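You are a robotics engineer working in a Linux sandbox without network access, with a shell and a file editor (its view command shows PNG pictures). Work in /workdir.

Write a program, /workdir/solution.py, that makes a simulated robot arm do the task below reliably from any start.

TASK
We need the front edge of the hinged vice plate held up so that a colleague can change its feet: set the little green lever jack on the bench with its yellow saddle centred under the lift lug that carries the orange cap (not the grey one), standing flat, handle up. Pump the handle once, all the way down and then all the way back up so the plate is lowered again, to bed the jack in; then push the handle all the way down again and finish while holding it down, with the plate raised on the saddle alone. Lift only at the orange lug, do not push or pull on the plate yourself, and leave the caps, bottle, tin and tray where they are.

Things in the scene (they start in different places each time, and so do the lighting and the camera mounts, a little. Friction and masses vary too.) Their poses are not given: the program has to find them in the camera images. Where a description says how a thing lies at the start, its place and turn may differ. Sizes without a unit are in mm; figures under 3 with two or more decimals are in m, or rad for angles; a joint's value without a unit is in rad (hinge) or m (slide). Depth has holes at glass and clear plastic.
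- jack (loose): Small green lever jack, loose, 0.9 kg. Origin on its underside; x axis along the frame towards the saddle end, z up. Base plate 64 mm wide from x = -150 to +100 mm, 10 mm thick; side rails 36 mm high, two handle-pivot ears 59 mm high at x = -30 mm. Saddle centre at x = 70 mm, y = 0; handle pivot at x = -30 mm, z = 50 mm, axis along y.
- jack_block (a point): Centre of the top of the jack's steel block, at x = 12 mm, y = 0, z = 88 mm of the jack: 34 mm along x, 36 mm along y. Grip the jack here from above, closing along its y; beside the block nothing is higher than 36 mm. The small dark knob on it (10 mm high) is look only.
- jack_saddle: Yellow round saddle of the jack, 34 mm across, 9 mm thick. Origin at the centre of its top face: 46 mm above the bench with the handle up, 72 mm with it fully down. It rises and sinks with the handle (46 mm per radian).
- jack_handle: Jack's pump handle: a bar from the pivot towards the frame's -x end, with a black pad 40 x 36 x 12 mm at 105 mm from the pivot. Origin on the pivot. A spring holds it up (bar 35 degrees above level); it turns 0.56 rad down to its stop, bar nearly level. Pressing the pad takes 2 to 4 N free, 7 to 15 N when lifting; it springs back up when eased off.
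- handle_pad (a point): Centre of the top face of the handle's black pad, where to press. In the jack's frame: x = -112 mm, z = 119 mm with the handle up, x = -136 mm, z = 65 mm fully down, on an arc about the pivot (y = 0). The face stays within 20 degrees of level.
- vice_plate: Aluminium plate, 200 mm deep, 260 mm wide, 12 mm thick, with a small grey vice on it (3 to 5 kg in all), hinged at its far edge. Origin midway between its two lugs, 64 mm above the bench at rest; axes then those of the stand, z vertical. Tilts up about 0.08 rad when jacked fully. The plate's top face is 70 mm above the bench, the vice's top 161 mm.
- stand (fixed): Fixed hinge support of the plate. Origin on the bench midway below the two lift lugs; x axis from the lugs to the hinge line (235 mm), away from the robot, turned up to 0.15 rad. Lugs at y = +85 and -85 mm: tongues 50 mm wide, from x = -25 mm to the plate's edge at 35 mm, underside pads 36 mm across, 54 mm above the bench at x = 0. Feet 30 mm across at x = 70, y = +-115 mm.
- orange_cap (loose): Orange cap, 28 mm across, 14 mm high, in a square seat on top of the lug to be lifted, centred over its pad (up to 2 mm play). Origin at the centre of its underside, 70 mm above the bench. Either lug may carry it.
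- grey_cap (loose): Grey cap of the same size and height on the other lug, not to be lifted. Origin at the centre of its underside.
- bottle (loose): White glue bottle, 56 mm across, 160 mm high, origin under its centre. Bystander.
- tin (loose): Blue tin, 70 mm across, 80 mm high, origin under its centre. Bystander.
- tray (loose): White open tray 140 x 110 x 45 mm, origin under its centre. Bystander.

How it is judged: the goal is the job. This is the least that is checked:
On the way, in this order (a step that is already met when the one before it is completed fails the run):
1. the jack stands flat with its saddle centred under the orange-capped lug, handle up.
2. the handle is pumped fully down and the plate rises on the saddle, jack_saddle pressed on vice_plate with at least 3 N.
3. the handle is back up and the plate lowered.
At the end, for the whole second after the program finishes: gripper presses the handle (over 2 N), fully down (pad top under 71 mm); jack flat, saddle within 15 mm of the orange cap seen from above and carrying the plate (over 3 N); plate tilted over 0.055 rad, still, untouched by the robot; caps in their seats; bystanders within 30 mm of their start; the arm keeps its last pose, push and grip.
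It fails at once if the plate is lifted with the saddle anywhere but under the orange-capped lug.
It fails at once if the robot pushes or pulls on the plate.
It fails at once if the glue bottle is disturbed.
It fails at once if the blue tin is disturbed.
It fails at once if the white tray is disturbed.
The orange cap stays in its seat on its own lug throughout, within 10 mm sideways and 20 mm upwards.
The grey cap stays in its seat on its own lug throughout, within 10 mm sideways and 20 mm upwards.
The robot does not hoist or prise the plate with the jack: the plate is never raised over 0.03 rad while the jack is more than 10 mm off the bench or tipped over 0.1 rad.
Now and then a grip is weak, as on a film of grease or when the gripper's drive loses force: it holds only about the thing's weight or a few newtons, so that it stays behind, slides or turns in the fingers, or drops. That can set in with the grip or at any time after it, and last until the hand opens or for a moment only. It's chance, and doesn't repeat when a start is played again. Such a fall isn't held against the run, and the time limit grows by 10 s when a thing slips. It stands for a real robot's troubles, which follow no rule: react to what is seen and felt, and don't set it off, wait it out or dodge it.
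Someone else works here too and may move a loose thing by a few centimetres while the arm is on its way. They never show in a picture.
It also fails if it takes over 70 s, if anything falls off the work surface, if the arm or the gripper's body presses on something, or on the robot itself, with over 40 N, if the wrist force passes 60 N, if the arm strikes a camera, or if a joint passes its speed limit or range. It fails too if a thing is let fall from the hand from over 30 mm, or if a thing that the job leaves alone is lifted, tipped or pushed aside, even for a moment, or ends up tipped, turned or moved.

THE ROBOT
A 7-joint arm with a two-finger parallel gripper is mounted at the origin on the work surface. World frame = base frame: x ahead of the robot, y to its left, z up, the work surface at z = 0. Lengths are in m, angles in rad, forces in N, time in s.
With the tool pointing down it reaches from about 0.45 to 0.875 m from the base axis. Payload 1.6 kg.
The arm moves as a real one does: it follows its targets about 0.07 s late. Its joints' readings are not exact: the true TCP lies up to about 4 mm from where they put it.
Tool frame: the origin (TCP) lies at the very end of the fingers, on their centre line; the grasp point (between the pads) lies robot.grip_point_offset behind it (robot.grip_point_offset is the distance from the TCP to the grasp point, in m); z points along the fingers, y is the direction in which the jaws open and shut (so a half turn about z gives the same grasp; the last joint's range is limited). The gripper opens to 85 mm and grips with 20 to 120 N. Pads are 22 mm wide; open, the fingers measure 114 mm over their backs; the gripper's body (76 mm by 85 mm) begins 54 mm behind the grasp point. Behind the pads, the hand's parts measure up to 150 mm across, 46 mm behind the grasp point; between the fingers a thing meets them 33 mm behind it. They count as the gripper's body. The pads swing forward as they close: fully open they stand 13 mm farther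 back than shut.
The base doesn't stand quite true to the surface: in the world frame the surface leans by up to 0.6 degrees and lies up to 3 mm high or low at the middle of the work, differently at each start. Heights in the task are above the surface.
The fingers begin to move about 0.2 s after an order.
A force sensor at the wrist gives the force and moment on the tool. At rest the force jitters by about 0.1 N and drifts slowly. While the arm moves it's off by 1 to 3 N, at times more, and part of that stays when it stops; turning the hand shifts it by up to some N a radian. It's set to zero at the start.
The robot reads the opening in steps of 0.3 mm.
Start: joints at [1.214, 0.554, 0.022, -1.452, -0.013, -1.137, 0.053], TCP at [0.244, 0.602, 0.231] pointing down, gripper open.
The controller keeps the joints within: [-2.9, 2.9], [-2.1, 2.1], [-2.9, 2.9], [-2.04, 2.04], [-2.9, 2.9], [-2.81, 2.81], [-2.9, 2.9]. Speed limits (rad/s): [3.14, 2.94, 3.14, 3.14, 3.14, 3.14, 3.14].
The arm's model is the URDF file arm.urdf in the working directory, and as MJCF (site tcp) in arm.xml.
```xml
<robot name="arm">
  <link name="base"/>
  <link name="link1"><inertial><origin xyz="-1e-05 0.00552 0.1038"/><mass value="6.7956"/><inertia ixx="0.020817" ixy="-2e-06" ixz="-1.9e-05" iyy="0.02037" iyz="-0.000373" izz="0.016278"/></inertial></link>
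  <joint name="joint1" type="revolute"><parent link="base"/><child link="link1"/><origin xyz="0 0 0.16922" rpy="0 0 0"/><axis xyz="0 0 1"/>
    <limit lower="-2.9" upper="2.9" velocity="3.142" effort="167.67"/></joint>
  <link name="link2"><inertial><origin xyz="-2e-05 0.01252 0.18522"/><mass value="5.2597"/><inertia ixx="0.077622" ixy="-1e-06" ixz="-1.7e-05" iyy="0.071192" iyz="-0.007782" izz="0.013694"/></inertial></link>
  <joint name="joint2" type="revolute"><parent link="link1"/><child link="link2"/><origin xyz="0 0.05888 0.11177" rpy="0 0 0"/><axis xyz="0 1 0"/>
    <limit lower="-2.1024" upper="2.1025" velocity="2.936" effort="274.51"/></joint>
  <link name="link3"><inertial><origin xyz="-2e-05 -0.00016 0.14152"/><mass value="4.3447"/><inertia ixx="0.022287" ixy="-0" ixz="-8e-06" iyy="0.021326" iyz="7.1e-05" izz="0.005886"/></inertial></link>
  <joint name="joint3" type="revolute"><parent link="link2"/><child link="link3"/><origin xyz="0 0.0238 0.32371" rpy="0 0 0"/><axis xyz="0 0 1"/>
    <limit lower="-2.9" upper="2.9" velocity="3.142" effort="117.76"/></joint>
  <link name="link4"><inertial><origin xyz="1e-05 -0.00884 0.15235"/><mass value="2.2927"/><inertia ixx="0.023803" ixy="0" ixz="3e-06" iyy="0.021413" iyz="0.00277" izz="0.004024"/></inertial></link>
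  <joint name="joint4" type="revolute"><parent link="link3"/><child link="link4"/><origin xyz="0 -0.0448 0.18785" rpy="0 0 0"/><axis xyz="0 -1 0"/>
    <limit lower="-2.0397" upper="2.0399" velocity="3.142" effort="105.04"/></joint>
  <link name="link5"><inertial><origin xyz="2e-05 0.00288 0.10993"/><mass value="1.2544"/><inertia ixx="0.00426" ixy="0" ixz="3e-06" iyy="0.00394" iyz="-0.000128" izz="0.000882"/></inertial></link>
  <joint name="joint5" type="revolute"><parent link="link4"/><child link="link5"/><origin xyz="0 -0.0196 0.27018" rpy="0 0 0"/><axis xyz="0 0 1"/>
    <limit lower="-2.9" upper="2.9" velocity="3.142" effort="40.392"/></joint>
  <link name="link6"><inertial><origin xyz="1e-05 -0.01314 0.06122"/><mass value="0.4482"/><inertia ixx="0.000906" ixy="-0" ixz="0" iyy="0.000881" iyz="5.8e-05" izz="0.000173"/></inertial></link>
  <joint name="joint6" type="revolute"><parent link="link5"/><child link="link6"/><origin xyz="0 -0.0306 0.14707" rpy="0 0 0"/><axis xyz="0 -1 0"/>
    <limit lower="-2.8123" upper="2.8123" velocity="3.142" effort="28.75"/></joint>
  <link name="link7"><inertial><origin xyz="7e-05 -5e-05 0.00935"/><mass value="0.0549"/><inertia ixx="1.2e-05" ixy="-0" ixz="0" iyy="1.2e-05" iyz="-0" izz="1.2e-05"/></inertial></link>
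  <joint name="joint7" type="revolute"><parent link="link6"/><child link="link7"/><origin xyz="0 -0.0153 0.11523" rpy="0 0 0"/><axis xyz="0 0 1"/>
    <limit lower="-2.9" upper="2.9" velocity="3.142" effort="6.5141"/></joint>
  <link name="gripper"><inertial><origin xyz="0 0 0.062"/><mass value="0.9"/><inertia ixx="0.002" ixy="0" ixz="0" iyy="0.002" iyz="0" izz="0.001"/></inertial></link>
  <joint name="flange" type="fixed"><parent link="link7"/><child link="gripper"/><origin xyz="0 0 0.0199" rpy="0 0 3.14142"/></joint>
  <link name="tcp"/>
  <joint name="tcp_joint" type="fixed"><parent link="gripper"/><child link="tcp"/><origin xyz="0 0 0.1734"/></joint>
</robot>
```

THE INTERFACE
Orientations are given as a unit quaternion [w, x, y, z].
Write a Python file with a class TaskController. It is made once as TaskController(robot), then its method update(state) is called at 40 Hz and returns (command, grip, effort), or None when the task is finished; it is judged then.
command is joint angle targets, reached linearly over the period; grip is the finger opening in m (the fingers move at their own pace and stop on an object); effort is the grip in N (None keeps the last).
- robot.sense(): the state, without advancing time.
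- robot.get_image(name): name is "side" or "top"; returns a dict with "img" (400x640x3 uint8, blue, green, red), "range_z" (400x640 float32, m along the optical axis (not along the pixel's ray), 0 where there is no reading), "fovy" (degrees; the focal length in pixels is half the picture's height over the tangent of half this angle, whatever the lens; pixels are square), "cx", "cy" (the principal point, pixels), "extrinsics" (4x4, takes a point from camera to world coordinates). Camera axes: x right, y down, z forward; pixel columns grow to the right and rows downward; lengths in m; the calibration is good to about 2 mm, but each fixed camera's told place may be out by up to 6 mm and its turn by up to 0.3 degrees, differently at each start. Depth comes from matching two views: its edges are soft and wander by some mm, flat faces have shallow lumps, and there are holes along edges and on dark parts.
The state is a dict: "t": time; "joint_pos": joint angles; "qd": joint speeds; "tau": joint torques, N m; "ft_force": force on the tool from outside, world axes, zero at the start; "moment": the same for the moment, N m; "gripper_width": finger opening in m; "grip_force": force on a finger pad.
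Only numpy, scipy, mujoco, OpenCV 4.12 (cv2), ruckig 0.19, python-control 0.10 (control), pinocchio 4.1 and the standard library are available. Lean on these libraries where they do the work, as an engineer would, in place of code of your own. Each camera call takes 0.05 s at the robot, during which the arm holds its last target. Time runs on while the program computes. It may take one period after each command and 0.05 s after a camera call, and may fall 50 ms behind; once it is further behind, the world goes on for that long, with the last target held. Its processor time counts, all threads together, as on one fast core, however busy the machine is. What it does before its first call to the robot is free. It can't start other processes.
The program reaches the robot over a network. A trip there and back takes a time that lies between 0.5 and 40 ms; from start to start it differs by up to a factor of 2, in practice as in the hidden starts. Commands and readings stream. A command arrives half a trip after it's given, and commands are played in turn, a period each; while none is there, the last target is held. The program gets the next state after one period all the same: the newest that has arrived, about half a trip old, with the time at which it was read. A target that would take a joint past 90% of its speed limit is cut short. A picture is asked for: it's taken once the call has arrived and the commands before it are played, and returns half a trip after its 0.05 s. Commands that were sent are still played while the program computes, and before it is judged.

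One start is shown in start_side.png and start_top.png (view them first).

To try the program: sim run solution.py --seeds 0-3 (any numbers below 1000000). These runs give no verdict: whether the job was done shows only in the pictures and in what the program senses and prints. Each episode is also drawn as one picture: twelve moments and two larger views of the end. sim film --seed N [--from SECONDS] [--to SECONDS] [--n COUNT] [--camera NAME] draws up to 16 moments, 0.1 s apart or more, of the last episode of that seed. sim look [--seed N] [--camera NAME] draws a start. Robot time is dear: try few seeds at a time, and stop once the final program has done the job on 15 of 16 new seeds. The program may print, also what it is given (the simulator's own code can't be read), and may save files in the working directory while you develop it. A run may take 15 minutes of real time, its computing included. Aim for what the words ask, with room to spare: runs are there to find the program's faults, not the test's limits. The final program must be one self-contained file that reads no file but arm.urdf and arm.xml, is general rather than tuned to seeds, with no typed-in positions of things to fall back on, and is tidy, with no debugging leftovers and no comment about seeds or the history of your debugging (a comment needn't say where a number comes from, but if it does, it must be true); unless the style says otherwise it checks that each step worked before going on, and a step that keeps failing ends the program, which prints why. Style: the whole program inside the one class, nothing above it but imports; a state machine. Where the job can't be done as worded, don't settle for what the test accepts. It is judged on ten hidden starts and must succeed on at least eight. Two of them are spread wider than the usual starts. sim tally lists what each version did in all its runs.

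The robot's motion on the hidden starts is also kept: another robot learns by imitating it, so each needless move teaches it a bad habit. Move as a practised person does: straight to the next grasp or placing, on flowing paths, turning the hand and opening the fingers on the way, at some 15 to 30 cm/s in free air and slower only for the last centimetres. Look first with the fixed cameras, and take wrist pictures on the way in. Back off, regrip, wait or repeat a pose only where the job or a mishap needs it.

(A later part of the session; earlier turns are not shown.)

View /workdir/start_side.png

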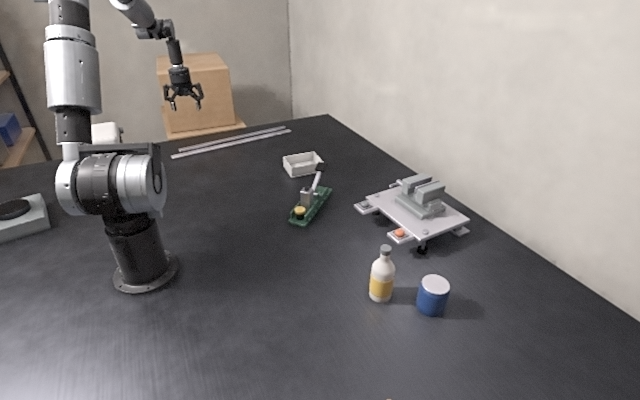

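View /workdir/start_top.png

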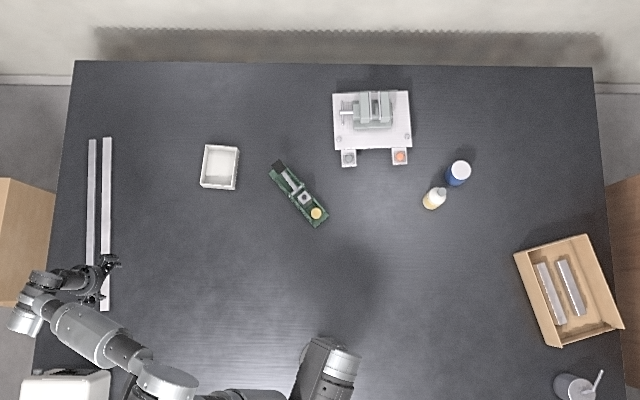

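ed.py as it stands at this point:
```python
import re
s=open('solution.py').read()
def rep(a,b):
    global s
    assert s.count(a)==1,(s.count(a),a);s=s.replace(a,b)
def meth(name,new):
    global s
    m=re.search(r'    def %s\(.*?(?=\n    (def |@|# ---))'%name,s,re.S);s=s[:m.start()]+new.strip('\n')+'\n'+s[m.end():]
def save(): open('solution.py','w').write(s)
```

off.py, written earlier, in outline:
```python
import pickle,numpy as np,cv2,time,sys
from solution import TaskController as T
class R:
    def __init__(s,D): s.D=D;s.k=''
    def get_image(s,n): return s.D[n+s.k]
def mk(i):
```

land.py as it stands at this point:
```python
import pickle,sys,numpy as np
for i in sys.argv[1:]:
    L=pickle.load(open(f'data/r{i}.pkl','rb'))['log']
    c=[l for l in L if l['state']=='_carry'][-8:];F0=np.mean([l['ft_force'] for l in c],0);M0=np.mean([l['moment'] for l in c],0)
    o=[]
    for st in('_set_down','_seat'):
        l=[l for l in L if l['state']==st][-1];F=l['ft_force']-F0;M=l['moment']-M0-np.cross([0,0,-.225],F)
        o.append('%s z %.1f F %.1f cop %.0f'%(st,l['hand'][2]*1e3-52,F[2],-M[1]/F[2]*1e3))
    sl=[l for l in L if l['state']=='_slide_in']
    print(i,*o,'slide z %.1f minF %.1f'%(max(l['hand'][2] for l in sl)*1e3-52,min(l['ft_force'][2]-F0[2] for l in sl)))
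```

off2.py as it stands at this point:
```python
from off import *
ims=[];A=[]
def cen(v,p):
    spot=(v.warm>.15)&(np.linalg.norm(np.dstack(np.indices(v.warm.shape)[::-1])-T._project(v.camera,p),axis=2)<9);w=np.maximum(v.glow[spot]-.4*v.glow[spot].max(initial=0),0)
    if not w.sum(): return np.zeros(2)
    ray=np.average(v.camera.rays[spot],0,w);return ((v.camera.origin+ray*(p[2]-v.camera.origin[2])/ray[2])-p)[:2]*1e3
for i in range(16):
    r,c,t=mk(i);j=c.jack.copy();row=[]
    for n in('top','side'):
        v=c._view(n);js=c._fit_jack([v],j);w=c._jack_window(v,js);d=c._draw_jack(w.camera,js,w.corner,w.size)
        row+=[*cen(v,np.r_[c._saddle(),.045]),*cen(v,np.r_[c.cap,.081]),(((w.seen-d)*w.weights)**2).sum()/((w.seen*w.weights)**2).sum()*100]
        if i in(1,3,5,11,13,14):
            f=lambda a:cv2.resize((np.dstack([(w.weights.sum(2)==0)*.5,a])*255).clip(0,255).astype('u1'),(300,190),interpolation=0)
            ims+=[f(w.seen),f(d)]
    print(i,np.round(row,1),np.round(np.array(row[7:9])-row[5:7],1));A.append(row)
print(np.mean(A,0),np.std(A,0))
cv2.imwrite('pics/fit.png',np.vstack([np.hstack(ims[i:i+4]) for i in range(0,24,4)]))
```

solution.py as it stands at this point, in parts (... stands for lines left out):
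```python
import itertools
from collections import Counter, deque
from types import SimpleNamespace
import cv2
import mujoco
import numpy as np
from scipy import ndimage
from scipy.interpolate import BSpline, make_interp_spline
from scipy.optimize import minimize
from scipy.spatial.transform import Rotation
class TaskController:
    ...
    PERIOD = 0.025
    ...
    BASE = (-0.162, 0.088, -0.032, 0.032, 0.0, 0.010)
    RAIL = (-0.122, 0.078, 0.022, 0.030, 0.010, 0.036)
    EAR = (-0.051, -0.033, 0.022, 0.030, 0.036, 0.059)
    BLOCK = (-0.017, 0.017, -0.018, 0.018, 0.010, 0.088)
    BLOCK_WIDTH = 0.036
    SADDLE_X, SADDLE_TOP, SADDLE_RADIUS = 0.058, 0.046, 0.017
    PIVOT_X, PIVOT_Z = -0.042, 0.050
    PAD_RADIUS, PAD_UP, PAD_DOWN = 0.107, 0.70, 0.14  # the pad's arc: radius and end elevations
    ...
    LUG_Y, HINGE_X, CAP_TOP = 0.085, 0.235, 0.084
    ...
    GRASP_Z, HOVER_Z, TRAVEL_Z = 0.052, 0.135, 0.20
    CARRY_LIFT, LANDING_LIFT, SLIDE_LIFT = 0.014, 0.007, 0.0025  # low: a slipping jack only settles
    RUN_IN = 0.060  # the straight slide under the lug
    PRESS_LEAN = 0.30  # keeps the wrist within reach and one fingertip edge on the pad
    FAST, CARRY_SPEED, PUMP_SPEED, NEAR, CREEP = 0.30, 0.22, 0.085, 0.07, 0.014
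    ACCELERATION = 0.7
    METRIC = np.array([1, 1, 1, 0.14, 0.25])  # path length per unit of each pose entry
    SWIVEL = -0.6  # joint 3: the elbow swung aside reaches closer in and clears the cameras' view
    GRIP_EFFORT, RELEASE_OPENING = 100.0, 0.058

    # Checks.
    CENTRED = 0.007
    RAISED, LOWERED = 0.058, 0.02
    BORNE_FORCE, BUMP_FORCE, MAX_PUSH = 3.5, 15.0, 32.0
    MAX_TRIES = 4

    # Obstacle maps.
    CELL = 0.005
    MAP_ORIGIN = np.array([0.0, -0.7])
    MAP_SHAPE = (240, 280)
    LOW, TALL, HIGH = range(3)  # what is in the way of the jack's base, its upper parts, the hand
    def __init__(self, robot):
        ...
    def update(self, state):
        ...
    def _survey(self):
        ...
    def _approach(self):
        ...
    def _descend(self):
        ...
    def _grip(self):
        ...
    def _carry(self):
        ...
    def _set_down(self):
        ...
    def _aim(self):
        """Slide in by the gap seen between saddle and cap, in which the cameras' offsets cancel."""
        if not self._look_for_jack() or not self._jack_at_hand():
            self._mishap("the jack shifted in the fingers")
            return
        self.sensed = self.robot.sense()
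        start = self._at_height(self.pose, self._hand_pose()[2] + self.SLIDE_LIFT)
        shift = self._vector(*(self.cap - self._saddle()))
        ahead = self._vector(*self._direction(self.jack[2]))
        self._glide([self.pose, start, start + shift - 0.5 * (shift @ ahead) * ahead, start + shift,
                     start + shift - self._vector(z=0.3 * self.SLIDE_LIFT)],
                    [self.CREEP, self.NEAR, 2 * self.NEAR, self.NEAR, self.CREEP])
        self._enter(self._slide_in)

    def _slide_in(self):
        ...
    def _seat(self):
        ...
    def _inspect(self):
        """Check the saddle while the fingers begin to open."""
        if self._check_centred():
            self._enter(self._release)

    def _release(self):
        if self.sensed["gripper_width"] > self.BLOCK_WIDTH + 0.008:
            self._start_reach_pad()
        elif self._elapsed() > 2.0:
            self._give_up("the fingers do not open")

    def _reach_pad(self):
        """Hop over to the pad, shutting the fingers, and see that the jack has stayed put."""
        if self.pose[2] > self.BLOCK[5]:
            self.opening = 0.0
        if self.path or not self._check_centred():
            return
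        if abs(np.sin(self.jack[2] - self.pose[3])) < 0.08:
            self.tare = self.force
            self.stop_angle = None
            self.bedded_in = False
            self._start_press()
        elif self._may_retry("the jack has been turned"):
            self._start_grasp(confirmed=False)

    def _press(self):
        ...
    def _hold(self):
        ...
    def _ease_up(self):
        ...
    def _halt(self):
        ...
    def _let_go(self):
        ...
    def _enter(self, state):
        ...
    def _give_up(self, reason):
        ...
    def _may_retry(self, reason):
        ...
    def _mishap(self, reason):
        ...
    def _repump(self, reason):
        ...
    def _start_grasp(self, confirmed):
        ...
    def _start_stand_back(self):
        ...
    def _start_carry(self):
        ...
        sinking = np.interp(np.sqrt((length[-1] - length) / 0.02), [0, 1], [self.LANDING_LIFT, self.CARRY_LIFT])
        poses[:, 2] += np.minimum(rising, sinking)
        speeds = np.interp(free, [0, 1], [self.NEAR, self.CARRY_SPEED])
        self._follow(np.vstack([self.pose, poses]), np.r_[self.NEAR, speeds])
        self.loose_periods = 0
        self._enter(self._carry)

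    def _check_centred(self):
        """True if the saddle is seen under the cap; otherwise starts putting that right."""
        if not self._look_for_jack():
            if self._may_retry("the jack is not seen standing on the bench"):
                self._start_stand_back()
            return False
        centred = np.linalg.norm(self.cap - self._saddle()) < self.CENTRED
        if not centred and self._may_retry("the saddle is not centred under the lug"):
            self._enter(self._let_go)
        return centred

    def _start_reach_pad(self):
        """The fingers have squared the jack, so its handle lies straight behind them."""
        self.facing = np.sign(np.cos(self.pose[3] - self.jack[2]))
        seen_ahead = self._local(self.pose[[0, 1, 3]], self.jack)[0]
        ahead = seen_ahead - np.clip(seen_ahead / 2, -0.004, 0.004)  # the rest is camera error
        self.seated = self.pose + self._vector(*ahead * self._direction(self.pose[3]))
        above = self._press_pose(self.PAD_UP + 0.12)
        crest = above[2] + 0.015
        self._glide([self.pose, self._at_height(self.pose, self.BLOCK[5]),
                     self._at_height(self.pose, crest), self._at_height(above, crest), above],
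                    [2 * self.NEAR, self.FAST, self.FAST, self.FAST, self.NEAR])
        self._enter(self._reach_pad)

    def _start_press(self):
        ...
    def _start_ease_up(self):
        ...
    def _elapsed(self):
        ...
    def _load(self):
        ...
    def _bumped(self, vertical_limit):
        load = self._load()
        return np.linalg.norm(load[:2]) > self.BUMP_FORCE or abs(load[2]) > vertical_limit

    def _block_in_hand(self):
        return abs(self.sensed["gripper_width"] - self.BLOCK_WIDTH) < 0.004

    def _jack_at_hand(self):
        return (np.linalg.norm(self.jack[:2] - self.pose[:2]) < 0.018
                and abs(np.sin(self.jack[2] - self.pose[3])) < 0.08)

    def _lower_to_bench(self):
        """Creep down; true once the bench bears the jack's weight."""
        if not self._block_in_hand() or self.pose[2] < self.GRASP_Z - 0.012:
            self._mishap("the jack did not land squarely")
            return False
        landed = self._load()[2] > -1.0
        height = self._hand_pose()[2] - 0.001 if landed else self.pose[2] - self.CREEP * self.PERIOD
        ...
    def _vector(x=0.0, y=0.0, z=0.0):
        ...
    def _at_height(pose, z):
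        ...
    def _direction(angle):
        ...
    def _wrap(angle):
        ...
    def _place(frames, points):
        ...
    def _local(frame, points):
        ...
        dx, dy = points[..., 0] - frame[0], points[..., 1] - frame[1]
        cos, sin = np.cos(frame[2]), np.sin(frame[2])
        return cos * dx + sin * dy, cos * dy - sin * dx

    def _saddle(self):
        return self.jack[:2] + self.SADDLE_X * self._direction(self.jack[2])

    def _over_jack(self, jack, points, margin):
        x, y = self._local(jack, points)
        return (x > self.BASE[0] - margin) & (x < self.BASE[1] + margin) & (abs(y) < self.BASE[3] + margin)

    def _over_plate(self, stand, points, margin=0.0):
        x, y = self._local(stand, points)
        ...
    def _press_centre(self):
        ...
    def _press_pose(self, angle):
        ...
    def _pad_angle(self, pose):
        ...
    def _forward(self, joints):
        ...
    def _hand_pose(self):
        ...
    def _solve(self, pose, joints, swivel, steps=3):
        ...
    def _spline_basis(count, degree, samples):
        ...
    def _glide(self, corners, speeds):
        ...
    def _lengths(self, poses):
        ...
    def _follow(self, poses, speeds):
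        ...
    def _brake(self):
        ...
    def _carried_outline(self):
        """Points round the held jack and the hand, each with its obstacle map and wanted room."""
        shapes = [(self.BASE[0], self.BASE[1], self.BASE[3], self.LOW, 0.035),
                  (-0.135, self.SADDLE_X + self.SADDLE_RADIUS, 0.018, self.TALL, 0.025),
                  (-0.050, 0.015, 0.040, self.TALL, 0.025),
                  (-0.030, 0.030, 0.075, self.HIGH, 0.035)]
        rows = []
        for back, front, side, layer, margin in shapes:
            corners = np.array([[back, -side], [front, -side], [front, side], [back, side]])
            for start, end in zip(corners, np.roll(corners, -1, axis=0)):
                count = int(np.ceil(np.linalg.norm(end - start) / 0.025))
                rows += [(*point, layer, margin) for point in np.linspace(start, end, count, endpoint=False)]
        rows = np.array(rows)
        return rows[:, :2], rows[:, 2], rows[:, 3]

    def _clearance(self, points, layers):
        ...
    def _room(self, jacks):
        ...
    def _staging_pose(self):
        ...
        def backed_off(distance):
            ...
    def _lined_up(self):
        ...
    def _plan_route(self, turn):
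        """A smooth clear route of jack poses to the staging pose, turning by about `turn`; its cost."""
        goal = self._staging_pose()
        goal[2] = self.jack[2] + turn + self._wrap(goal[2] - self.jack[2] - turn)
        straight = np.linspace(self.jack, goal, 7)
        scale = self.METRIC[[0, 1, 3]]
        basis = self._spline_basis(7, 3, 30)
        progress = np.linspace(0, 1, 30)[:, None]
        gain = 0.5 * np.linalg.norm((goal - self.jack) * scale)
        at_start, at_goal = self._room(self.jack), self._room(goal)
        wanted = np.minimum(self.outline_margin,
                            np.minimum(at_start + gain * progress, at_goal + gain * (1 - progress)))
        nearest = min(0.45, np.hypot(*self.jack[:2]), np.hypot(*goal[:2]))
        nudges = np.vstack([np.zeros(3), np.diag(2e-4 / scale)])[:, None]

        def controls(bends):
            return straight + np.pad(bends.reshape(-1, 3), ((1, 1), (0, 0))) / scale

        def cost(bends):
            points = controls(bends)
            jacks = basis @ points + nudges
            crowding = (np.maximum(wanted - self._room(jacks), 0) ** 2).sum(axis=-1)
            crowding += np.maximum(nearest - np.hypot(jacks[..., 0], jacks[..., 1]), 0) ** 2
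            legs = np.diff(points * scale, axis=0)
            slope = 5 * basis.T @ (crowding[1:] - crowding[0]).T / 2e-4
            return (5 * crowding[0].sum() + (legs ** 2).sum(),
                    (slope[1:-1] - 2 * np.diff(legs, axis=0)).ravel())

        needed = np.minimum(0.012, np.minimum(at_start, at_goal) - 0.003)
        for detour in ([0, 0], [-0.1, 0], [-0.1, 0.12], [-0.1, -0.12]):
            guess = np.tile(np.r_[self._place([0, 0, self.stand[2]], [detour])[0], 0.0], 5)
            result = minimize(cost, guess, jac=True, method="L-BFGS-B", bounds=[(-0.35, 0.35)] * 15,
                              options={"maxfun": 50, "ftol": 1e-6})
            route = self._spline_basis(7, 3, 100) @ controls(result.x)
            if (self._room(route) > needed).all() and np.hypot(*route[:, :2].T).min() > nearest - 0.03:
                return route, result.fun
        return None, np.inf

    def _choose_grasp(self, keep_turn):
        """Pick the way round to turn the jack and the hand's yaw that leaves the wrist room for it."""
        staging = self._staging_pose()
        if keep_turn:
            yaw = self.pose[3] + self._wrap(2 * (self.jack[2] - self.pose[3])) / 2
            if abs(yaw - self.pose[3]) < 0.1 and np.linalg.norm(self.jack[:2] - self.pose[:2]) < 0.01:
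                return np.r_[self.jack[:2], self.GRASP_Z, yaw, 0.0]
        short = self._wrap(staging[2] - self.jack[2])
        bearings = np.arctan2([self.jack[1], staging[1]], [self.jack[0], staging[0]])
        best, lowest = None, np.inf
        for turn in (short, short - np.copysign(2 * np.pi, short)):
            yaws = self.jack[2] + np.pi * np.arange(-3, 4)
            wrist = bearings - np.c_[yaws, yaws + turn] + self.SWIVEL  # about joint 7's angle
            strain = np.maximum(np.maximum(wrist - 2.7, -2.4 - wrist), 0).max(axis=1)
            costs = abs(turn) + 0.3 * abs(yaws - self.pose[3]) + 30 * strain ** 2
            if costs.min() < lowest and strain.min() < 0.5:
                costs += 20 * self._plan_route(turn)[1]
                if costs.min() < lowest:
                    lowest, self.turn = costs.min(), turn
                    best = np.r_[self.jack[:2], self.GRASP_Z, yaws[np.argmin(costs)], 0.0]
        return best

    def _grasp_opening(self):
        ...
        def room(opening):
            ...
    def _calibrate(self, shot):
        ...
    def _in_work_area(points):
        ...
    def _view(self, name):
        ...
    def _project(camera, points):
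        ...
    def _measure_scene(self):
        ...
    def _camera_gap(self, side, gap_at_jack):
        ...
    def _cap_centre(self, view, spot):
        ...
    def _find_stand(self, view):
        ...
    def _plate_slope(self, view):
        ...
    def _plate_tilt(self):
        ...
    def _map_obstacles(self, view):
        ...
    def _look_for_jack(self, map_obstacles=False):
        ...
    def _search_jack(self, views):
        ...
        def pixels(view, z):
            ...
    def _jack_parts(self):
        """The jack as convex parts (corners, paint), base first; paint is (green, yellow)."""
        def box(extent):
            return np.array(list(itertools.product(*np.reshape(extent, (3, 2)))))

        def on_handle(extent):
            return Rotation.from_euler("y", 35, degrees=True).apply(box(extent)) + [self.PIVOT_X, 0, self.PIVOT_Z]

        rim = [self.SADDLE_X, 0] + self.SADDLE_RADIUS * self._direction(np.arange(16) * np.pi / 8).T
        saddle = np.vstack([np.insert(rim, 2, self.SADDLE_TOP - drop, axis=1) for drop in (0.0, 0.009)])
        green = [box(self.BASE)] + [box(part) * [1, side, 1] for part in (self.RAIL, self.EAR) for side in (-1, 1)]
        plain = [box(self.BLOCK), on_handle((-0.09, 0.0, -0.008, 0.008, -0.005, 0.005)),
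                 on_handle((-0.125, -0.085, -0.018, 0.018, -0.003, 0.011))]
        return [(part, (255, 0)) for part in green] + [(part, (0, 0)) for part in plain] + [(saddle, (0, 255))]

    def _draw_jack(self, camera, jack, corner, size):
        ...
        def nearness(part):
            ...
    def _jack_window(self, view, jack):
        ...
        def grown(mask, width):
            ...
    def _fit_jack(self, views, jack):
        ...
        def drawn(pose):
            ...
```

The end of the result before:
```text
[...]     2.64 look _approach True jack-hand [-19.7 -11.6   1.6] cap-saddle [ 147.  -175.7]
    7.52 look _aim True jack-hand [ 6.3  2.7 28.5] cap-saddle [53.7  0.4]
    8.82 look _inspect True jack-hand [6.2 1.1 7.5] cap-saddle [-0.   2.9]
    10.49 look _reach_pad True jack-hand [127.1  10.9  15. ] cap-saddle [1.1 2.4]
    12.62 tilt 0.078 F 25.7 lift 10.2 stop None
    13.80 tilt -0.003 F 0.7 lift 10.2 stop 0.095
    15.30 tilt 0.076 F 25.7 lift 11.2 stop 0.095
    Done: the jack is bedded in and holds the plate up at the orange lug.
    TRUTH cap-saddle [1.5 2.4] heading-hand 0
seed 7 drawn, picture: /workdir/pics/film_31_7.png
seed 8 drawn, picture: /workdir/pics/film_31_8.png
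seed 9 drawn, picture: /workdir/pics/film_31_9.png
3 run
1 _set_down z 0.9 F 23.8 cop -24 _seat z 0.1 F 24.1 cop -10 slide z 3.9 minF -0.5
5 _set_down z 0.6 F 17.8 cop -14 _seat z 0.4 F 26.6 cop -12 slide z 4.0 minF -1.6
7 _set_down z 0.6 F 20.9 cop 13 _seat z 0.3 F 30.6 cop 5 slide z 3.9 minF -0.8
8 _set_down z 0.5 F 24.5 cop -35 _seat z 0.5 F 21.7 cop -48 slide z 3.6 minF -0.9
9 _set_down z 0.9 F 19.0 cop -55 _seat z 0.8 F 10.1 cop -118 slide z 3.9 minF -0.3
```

```bash
cd /workdir; cat > off3.py <<'E'
import pickle,numpy as np,cv2,sys
np.set_printoptions(precision=1,suppress=True,linewidth=190,floatmode='fixed',sign=' ')
def load(subs=()):
    s=open('solution.py').read()
    for a,b in subs: assert a in s,a;s=s.replace(a,b)
    g={};exec(s,g);return g['TaskController']
class R:
    def get_image(s,n): return s.D[n]
RUN={}
def mk(T,i):
    D=RUN.setdefault(i,None) or pickle.load(open(f'data/r{i}.pkl','rb'));RUN[i]=D
    S=D['shots'];r=R();r.D={x[2]:x[3] for x in S[:2]};c=T(r);c.update(dict(t=0,joint_pos=S[0][4],ft_force=np.zeros(3)))
    def at(st,k=0):
        X=[x for x in S if x[1]==st];t=X[k][0];r.D={x[2]:x[3] for x in X if x[0]==t};c.sensed=[l for l in D['log'] if l['t']>=t][:2][-1];return c._hand_pose()
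    return c,at
def ev(T,show=False):
    ims=[]
    for i in(1,5,7,8,9):
        c,at=mk(T,i);h2=at('_inspect',-1);c._look_for_jack();ins=c._saddle()
        at('_reach_pad');c._look_for_jack();rp=c._saddle()
        at('_truth');c.jack=c._fit_jack([c._view('top')],c.jack);tr=c._saddle();th=c.jack[2]
        h1=at('_aim');c._look_for_jack();j=c.jack.copy();e=c._saddle()+(h2-h1)[:2]-tr;o=[]
        for n in('top','side'):
            v=c._view(n);js=c._fit_jack([v],j)
            if js is not None: c.jack=js;o.append(np.r_[c._saddle()+(h2-h1)[:2]-tr,js[2]-th]*1e3)
            w=c._jack_window(v,j);d=c._draw_jack(w.camera,j,w.corner,w.size)
            f=lambda a:cv2.resize((np.dstack([(w.weights.sum(2)==0)*.5,a])*255).clip(0,255).astype('u1'),(150 if n=='top' else 450,220),interpolation=0);ims+=[f(w.seen),f(d)]
        print(i,'aim',np.r_[e,j[2]-th]*1e3,'inspect',(ins-tr)*1e3,'pad',(rp-tr)*1e3,'each',*o)
    if show: cv2.imwrite('pics/fit.png',np.vstack([np.hstack(ims[i:i+4]) for i in range(0,20,4)]))
if __name__=='__main__': ev(load(),True)
E
python off3.py
```

View /workdir/pics/fit.png

```text
1 aim [-0.5  5.6 52.4] inspect [-2.0  0.5] pad [-2.4 -3.2] each [  0.9   2.9  25.5] [-0.6  7.2 73.8]
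5 aim [-1.8  1.6 33.0] inspect [-1.2 -1.2] pad [-4.6 -2.1] each [-0.6  1.1 25.4] [-2.1  1.6 46.3]
7 aim [  0.6   1.9  28.0] inspect [-0.1 -0.2] pad [-1.4 -0.8] each [  1.4   1.8  23.3] [  0.3   2.0  40.0]
8 aim [-0.4  2.0 27.2] inspect [-1.9  0.2] pad [-3.1 -0.1] each [-0.2  0.7 17.4] [-0.9  5.0 52.1]
9 aim [  1.9   2.4  28.8] inspect [ 1.5 -0.5] pad [ 0.3  0.0] each [ 1.6  0.4  5.9] [  2.0   2.6  42.7]
```

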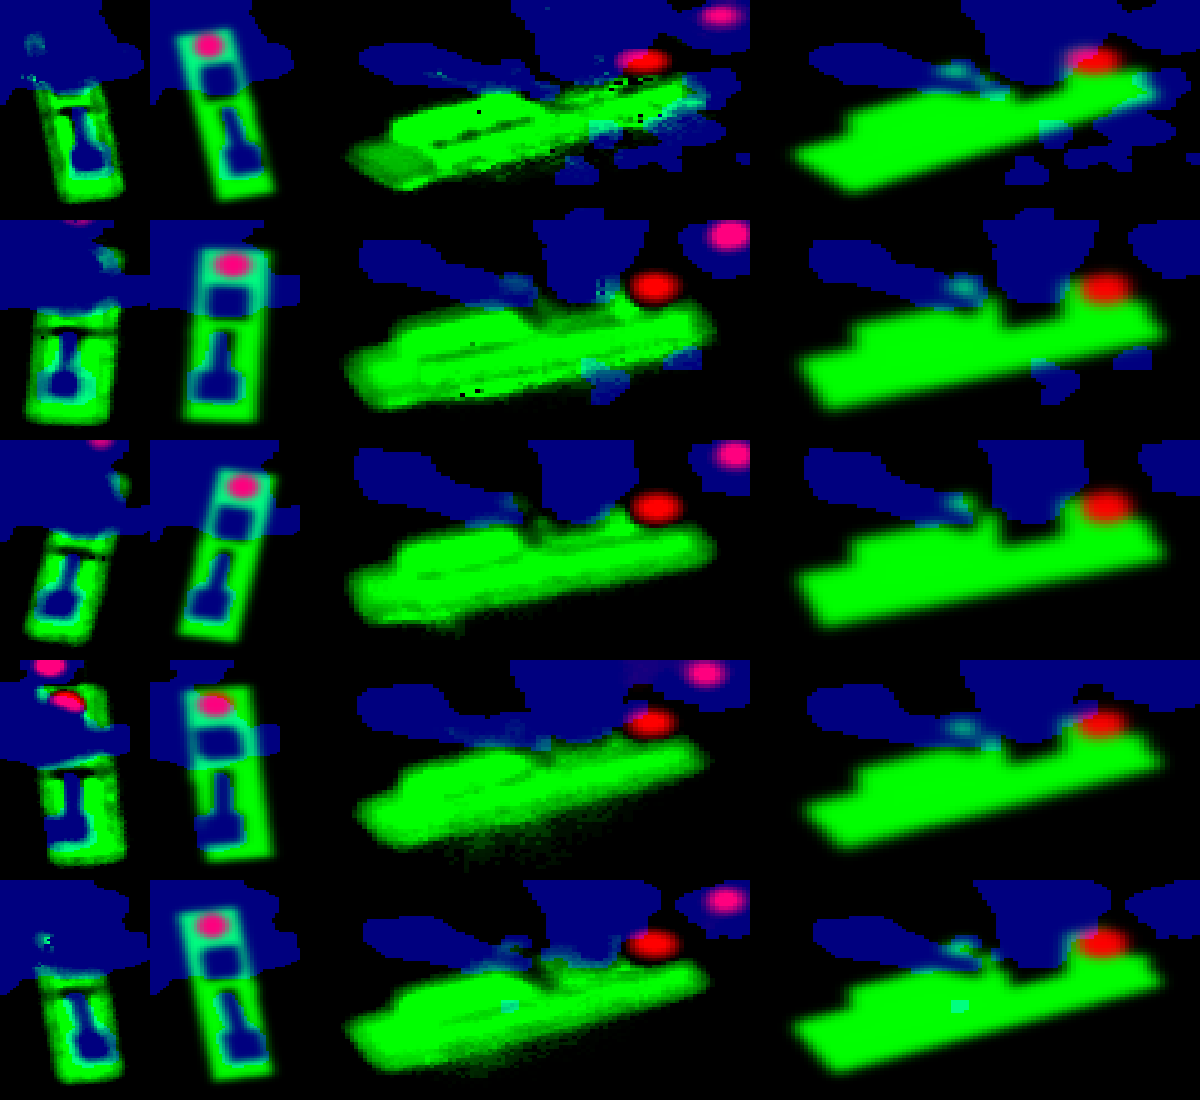

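```bash
cd /workdir; python - <<'E'
from off3 import *
for subs in ([("(0.0, 0.009)","(0.0, 0.005)")],[("(0.0, 0.009)","(0.0, 0.003)")],[("(0.0, 0.009)","(0.0, 0.004)"),("2.0 * (clear & by_saddle)","1.0 * (clear & by_saddle)")]):
    print(subs);ev(load(subs))
E
```

```text
[('(0.0, 0.009)', '(0.0, 0.005)')]
1 aim [-0.5  4.3 43.0] inspect [-2.4 -0.3] pad [-2.6 -2.2] each [  0.9   2.5  23.9] [-1.1  4.8 55.7]
5 aim [-2.1  0.8 24.4] inspect [-1.7 -2.9] pad [-5.1 -2.8] each [-0.6  1.0 25.0] [-2.5  1.1 41.6]
7 aim [  0.3   1.1  21.7] inspect [-0.8 -1.4] pad [-2.0 -1.8] each [  1.4   1.9  23.4] [-0.3  0.7 29.8]
8 aim [-0.2  1.4 21.4] inspect [-2.3 -0.8] pad [-3.6 -0.7] each [  0.3   0.4  15.4] [-0.9  4.5 36.4]
9 aim [  1.5   1.6  23.3] inspect [ 1.0 -1.3] pad [-0.4 -0.8] each [ 1.4  0.3  4.8] [  1.7   2.0  36.4]
[('(0.0, 0.009)', '(0.0, 0.003)')]
1 aim [-0.5  3.3 35.3] inspect [-2.9 -1.0] pad [-2.6 -2.0] each [  1.0   2.1  21.3] [-1.2  3.7 45.7]
5 aim [-2.3  0.1 19.1] inspect [-1.9 -4.1] pad [-5.4 -3.6] each [-0.7  1.0 24.4] [-2.9 -0.1 31.2]
7 aim [-0.1  0.5 16.4] inspect [-0.8 -2.1] pad [-2.0 -2.2] each [  1.3   1.6  20.6] [-0.6 -0.3 21.6]
8 aim [-0.4  1.0 17.8] inspect [-2.4 -0.9] pad [-3.5 -0.9] each [  0.0   0.1  13.7] [-1.0  3.6 28.7]
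9 aim [  0.6   0.8  18.6] inspect [ 0.8 -2.2] pad [-1.0 -2.3] each [ 1.5 -0.0  2.4] [  1.3   1.5  32.3]
[('(0.0, 0.009)', '(0.0, 0.004)'), ('2.0 * (clear & by_saddle)', '1.0 * (clear & by_saddle)')]
1 aim [-0.5  1.4 22.9] inspect [-3.2 -1.8] pad [-3.0 -2.1] each [  1.1   1.0  14.8] [-0.4  3.0 38.3]
5 aim [-1.3  0.0 16.8] inspect [-0.8 -2.5] pad [-3.7 -2.1] each [  0.4   1.3  25.6] [-2.8 -1.3 20.0]
7 aim [-1.5  2.1 26.6] inspect [-0.0  0.3] pad [-1.2 -0.1] each [  1.2   1.7  21.9] [-1.1  2.0 37.5]
8 aim [-1.7  1.1 19.6] inspect [-2.7  0.8] pad [-3.4  0.2] each [-1.2  0.0 14.8] [-1.8  4.1 34.0]
9 aim [-0.1  0.5 18.5] inspect [ 0.2 -0.5] pad [ 0.1  0.4] each [ 1.4 -0.6 -1.0] [  0.5   2.0  35.6]
```

```bash
cd /workdir; cat > e4.py <<'E'
from ed import *
rep("        saddle = np.vstack([np.insert(rim, 2, self.SADDLE_TOP - drop, axis=1) for drop in (0.0, 0.009)])","        lit = (self.SADDLE_TOP - 0.004, self.SADDLE_TOP)  # lower down, the saddle's side is in shade\n        saddle = np.vstack([np.insert(rim, 2, z, axis=1) for z in lit])")
rep("2.0 * (clear & by_saddle)","1.3 * (clear & by_saddle)")
rep("    CENTRED = 0.007\n","    CENTRED, STAYED = 0.007, 0.009\n")
rep("        if self._check_centred():","        if self._check_centred(self.CENTRED):")
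rep("not self._check_centred():","not self._check_centred(self.STAYED):")
rep("_check_centred(self)","_check_centred(self, tolerance)")
rep("self._saddle()) < self.CENTRED","self._saddle()) < tolerance")
meth('_jack_at_hand','''
    def _jack_at_hand(self):
        """Whether the block is seen between the fingers; slid forward, they would meet the lug."""
        ahead, aside = self._local(self.jack, self.pose)
        return -0.028 < ahead < 0.016 and abs(aside) < 0.02 and abs(np.sin(self.jack[2] - self.pose[3])) < 0.12
''')
rep('''        """The fingers have squared the jack, so its handle lies straight behind them."""
''','''        """The handle lies behind the spot where the fingers held the block, along the heading seen."""
''')
rep('''        above = self._press_pose(self.PAD_UP + 0.12)''','''        self.seated[3] = self._nearest_yaw()
        above = self._press_pose(self.PAD_UP + 0.12)''')
rep("yaw = self.pose[3] + self._wrap(2 * (self.jack[2] - self.pose[3])) / 2","yaw = self._nearest_yaw()")
rep('''    def _over_jack(self''','''    def _nearest_yaw(self):
        """The yaw nearest the hand's own that puts it square to the jack."""
        return self.pose[3] + self._wrap(2 * (self.jack[2] - self.pose[3])) / 2

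    def _over_jack(self''')
rep('''        needed = np.minimum(0.012, np.minimum(at_start, at_goal) - 0.003)
''','''        tightest = ndimage.minimum(np.minimum(at_start, at_goal), self.outline_layer, range(3))
        needed = np.minimum(0.012, np.array(tightest) - 0.003)[self.outline_layer]
''')
rep("rows[:, 2], rows[:, 3]","rows[:, 2].astype(int), rows[:, 3]")
save()
E
python e4.py; cat > stress.py <<'E'
from off import *
from types import SimpleNamespace as NS
from collections import deque
import io,contextlib
rng=np.random.default_rng(int(sys.argv[1]));r,c,_=mk(0);sw=np.interp(-np.cos(np.linspace(0,np.pi,80)),[-1,1],[.02,c.SWIVEL]);n=0;bad=[];S=[]
while n<250:
    U=rng.uniform;c.stand=np.array([U(.54,.76),U(-.19,.19),U(-.2,.2)]);c.cap=c._place(c.stand,[[0,rng.choice([-.085,.085])]])[0]
    c.jack=np.array([U(.39,.66),U(-.15,.32),U(-3.14,3.14)])
    if np.hypot(*c.jack[:2])<.44: continue
    C=c.cells;H=np.zeros(c.MAP_SHAPE);b=np.linalg.norm(C-[U(.42,.54),U(-.42,-.27)],axis=2);H[b<.028]=.11;H[np.linalg.norm(C-[U(.58,.7),U(-.44,-.3)],axis=2)<.035]=.08
    x,y=c._local([U(.54,.66),U(.3,.48),U(-.5,.5)],C);H[(abs(x)<.07)&(abs(y)<.055)]=.045
    if (H[c._over_plate(c.stand,C,.01)]>0).any() or (H[c._over_jack(c.jack,C,.018)]>0).any(): continue
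    c.heights=H;c.sensed=dict(joint_pos=q0);c._map_obstacles(NS(height=np.zeros((4,4)),points=np.zeros((4,4,3))))
    if c._room(c.jack)[(c.outline[:,0]<.03)&(c.outline[:,0]>-.09)|(c.outline_layer==0)].min()<.004: continue
    n+=1;c.joints=q0.copy();c.pose=c._hand_pose();c.swivel=deque(sw);c.state=c._survey;t=time.process_time()
    with contextlib.redirect_stdout(io.StringIO()): c._start_grasp(False)
    t=time.process_time()-t
    if c.state is None: print('no route',c.jack,c.stand);bad.append(draw(c,np.linspace(c.jack,c._staging_pose(),2).repeat([99,1],0)));continue
    m=[0,0,0]
    def play():
        while c.path:
            c.pose=c.path.popleft();q=c._solve(c.pose,c.joints,c.swivel.popleft() if c.swivel else c.SWIVEL);m[0]=max(m[0],abs(q-c.joints).max()*40);c.joints=q;c.sensed=dict(joint_pos=q);h=c._hand_pose()
            m[1]=max(m[1],np.linalg.norm(h[:3]-c.pose[:3])*1e3,abs(np.sin(h[3]-c.pose[3]))*160);m[2]=max(m[2],abs(q[2]))
    play();c._start_grasp(True);play();c.route=c._plan_route(c.turn)[0];c._start_carry();play();c.jack=c.route[-1].copy();sh=c.cap-c._saddle();c.jack[:2]+=sh
    c._glide([c.pose,c.pose+c._vector(*sh)],.1);play();c._start_reach_pad();play();c.stop_angle=None;c._start_press();play()
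    rm=c._room(c.route);rf=c._room(c.jack);S.append([*m,t,rm[:,c.outline_layer==0].min(),min(rm[:,c.outline_layer==2].min(),rf[c.outline_layer==2].min()),abs(c.turn)])
    if m[0]>2.3 or m[1]>1 or min(S[-1][4:6])<.006: print('bad',np.array(S[-1]),c.route[0],c.route[-1]);bad.append(draw(c,c.route))
print(np.percentile(S,[0,5,50,95,100],axis=0))
bad=(bad+[np.zeros((450,550,3),'u1')]*9)[:9];cv2.imwrite('pics/fit.png',cv2.resize(np.vstack([np.hstack(bad[i:i+3]) for i in range(0,9,3)]),None,fx=.7,fy=.7,interpolation=cv2.INTER_AREA))
E
OMP_NUM_THREADS=1 python stress.py 0
```

View /workdir/pics/fit.png

```text
no route [0.588 0.184 2.713] [0.649 0.011 0.114]
bad [2.311 0.408 0.774 0.012 0.074 0.058 0.427] [ 0.492 -0.094 -0.459] [ 0.421 -0.202 -0.032]
bad [1.935 0.396 1.401 0.076 0.005 0.099 4.471] [ 0.623 -0.144 -1.921] [ 0.446  0.196 -6.392]
no route [0.656 0.133 2.561] [ 0.711 -0.068  0.181]
bad [2.031 5.026 1.473 0.007 0.049 0.404 3.011] [0.596 0.145 2.813] [ 0.62   0.173 -0.198]
no route [ 0.481 -0.102  0.682] [ 0.555 -0.143  0.187]
bad [2.345 0.421 0.927 0.004 0.087 0.244 2.027] [0.442 0.002 2.091] [0.566 0.052 0.064]
no route [0.645 0.238 1.776] [ 0.567 -0.016  0.156]
[[0.49  0.233 0.602 0.003 0.005 0.019 0.016]
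 [0.513 0.379 0.602 0.003 0.022 0.03  0.147]
 [1.276 0.409 0.606 0.008 0.07  0.204 1.398]
 [1.801 0.43  1.208 0.019 0.087 0.404 3.107]
 [2.345 5.026 1.492 0.076 0.088 0.501 4.471]]
```

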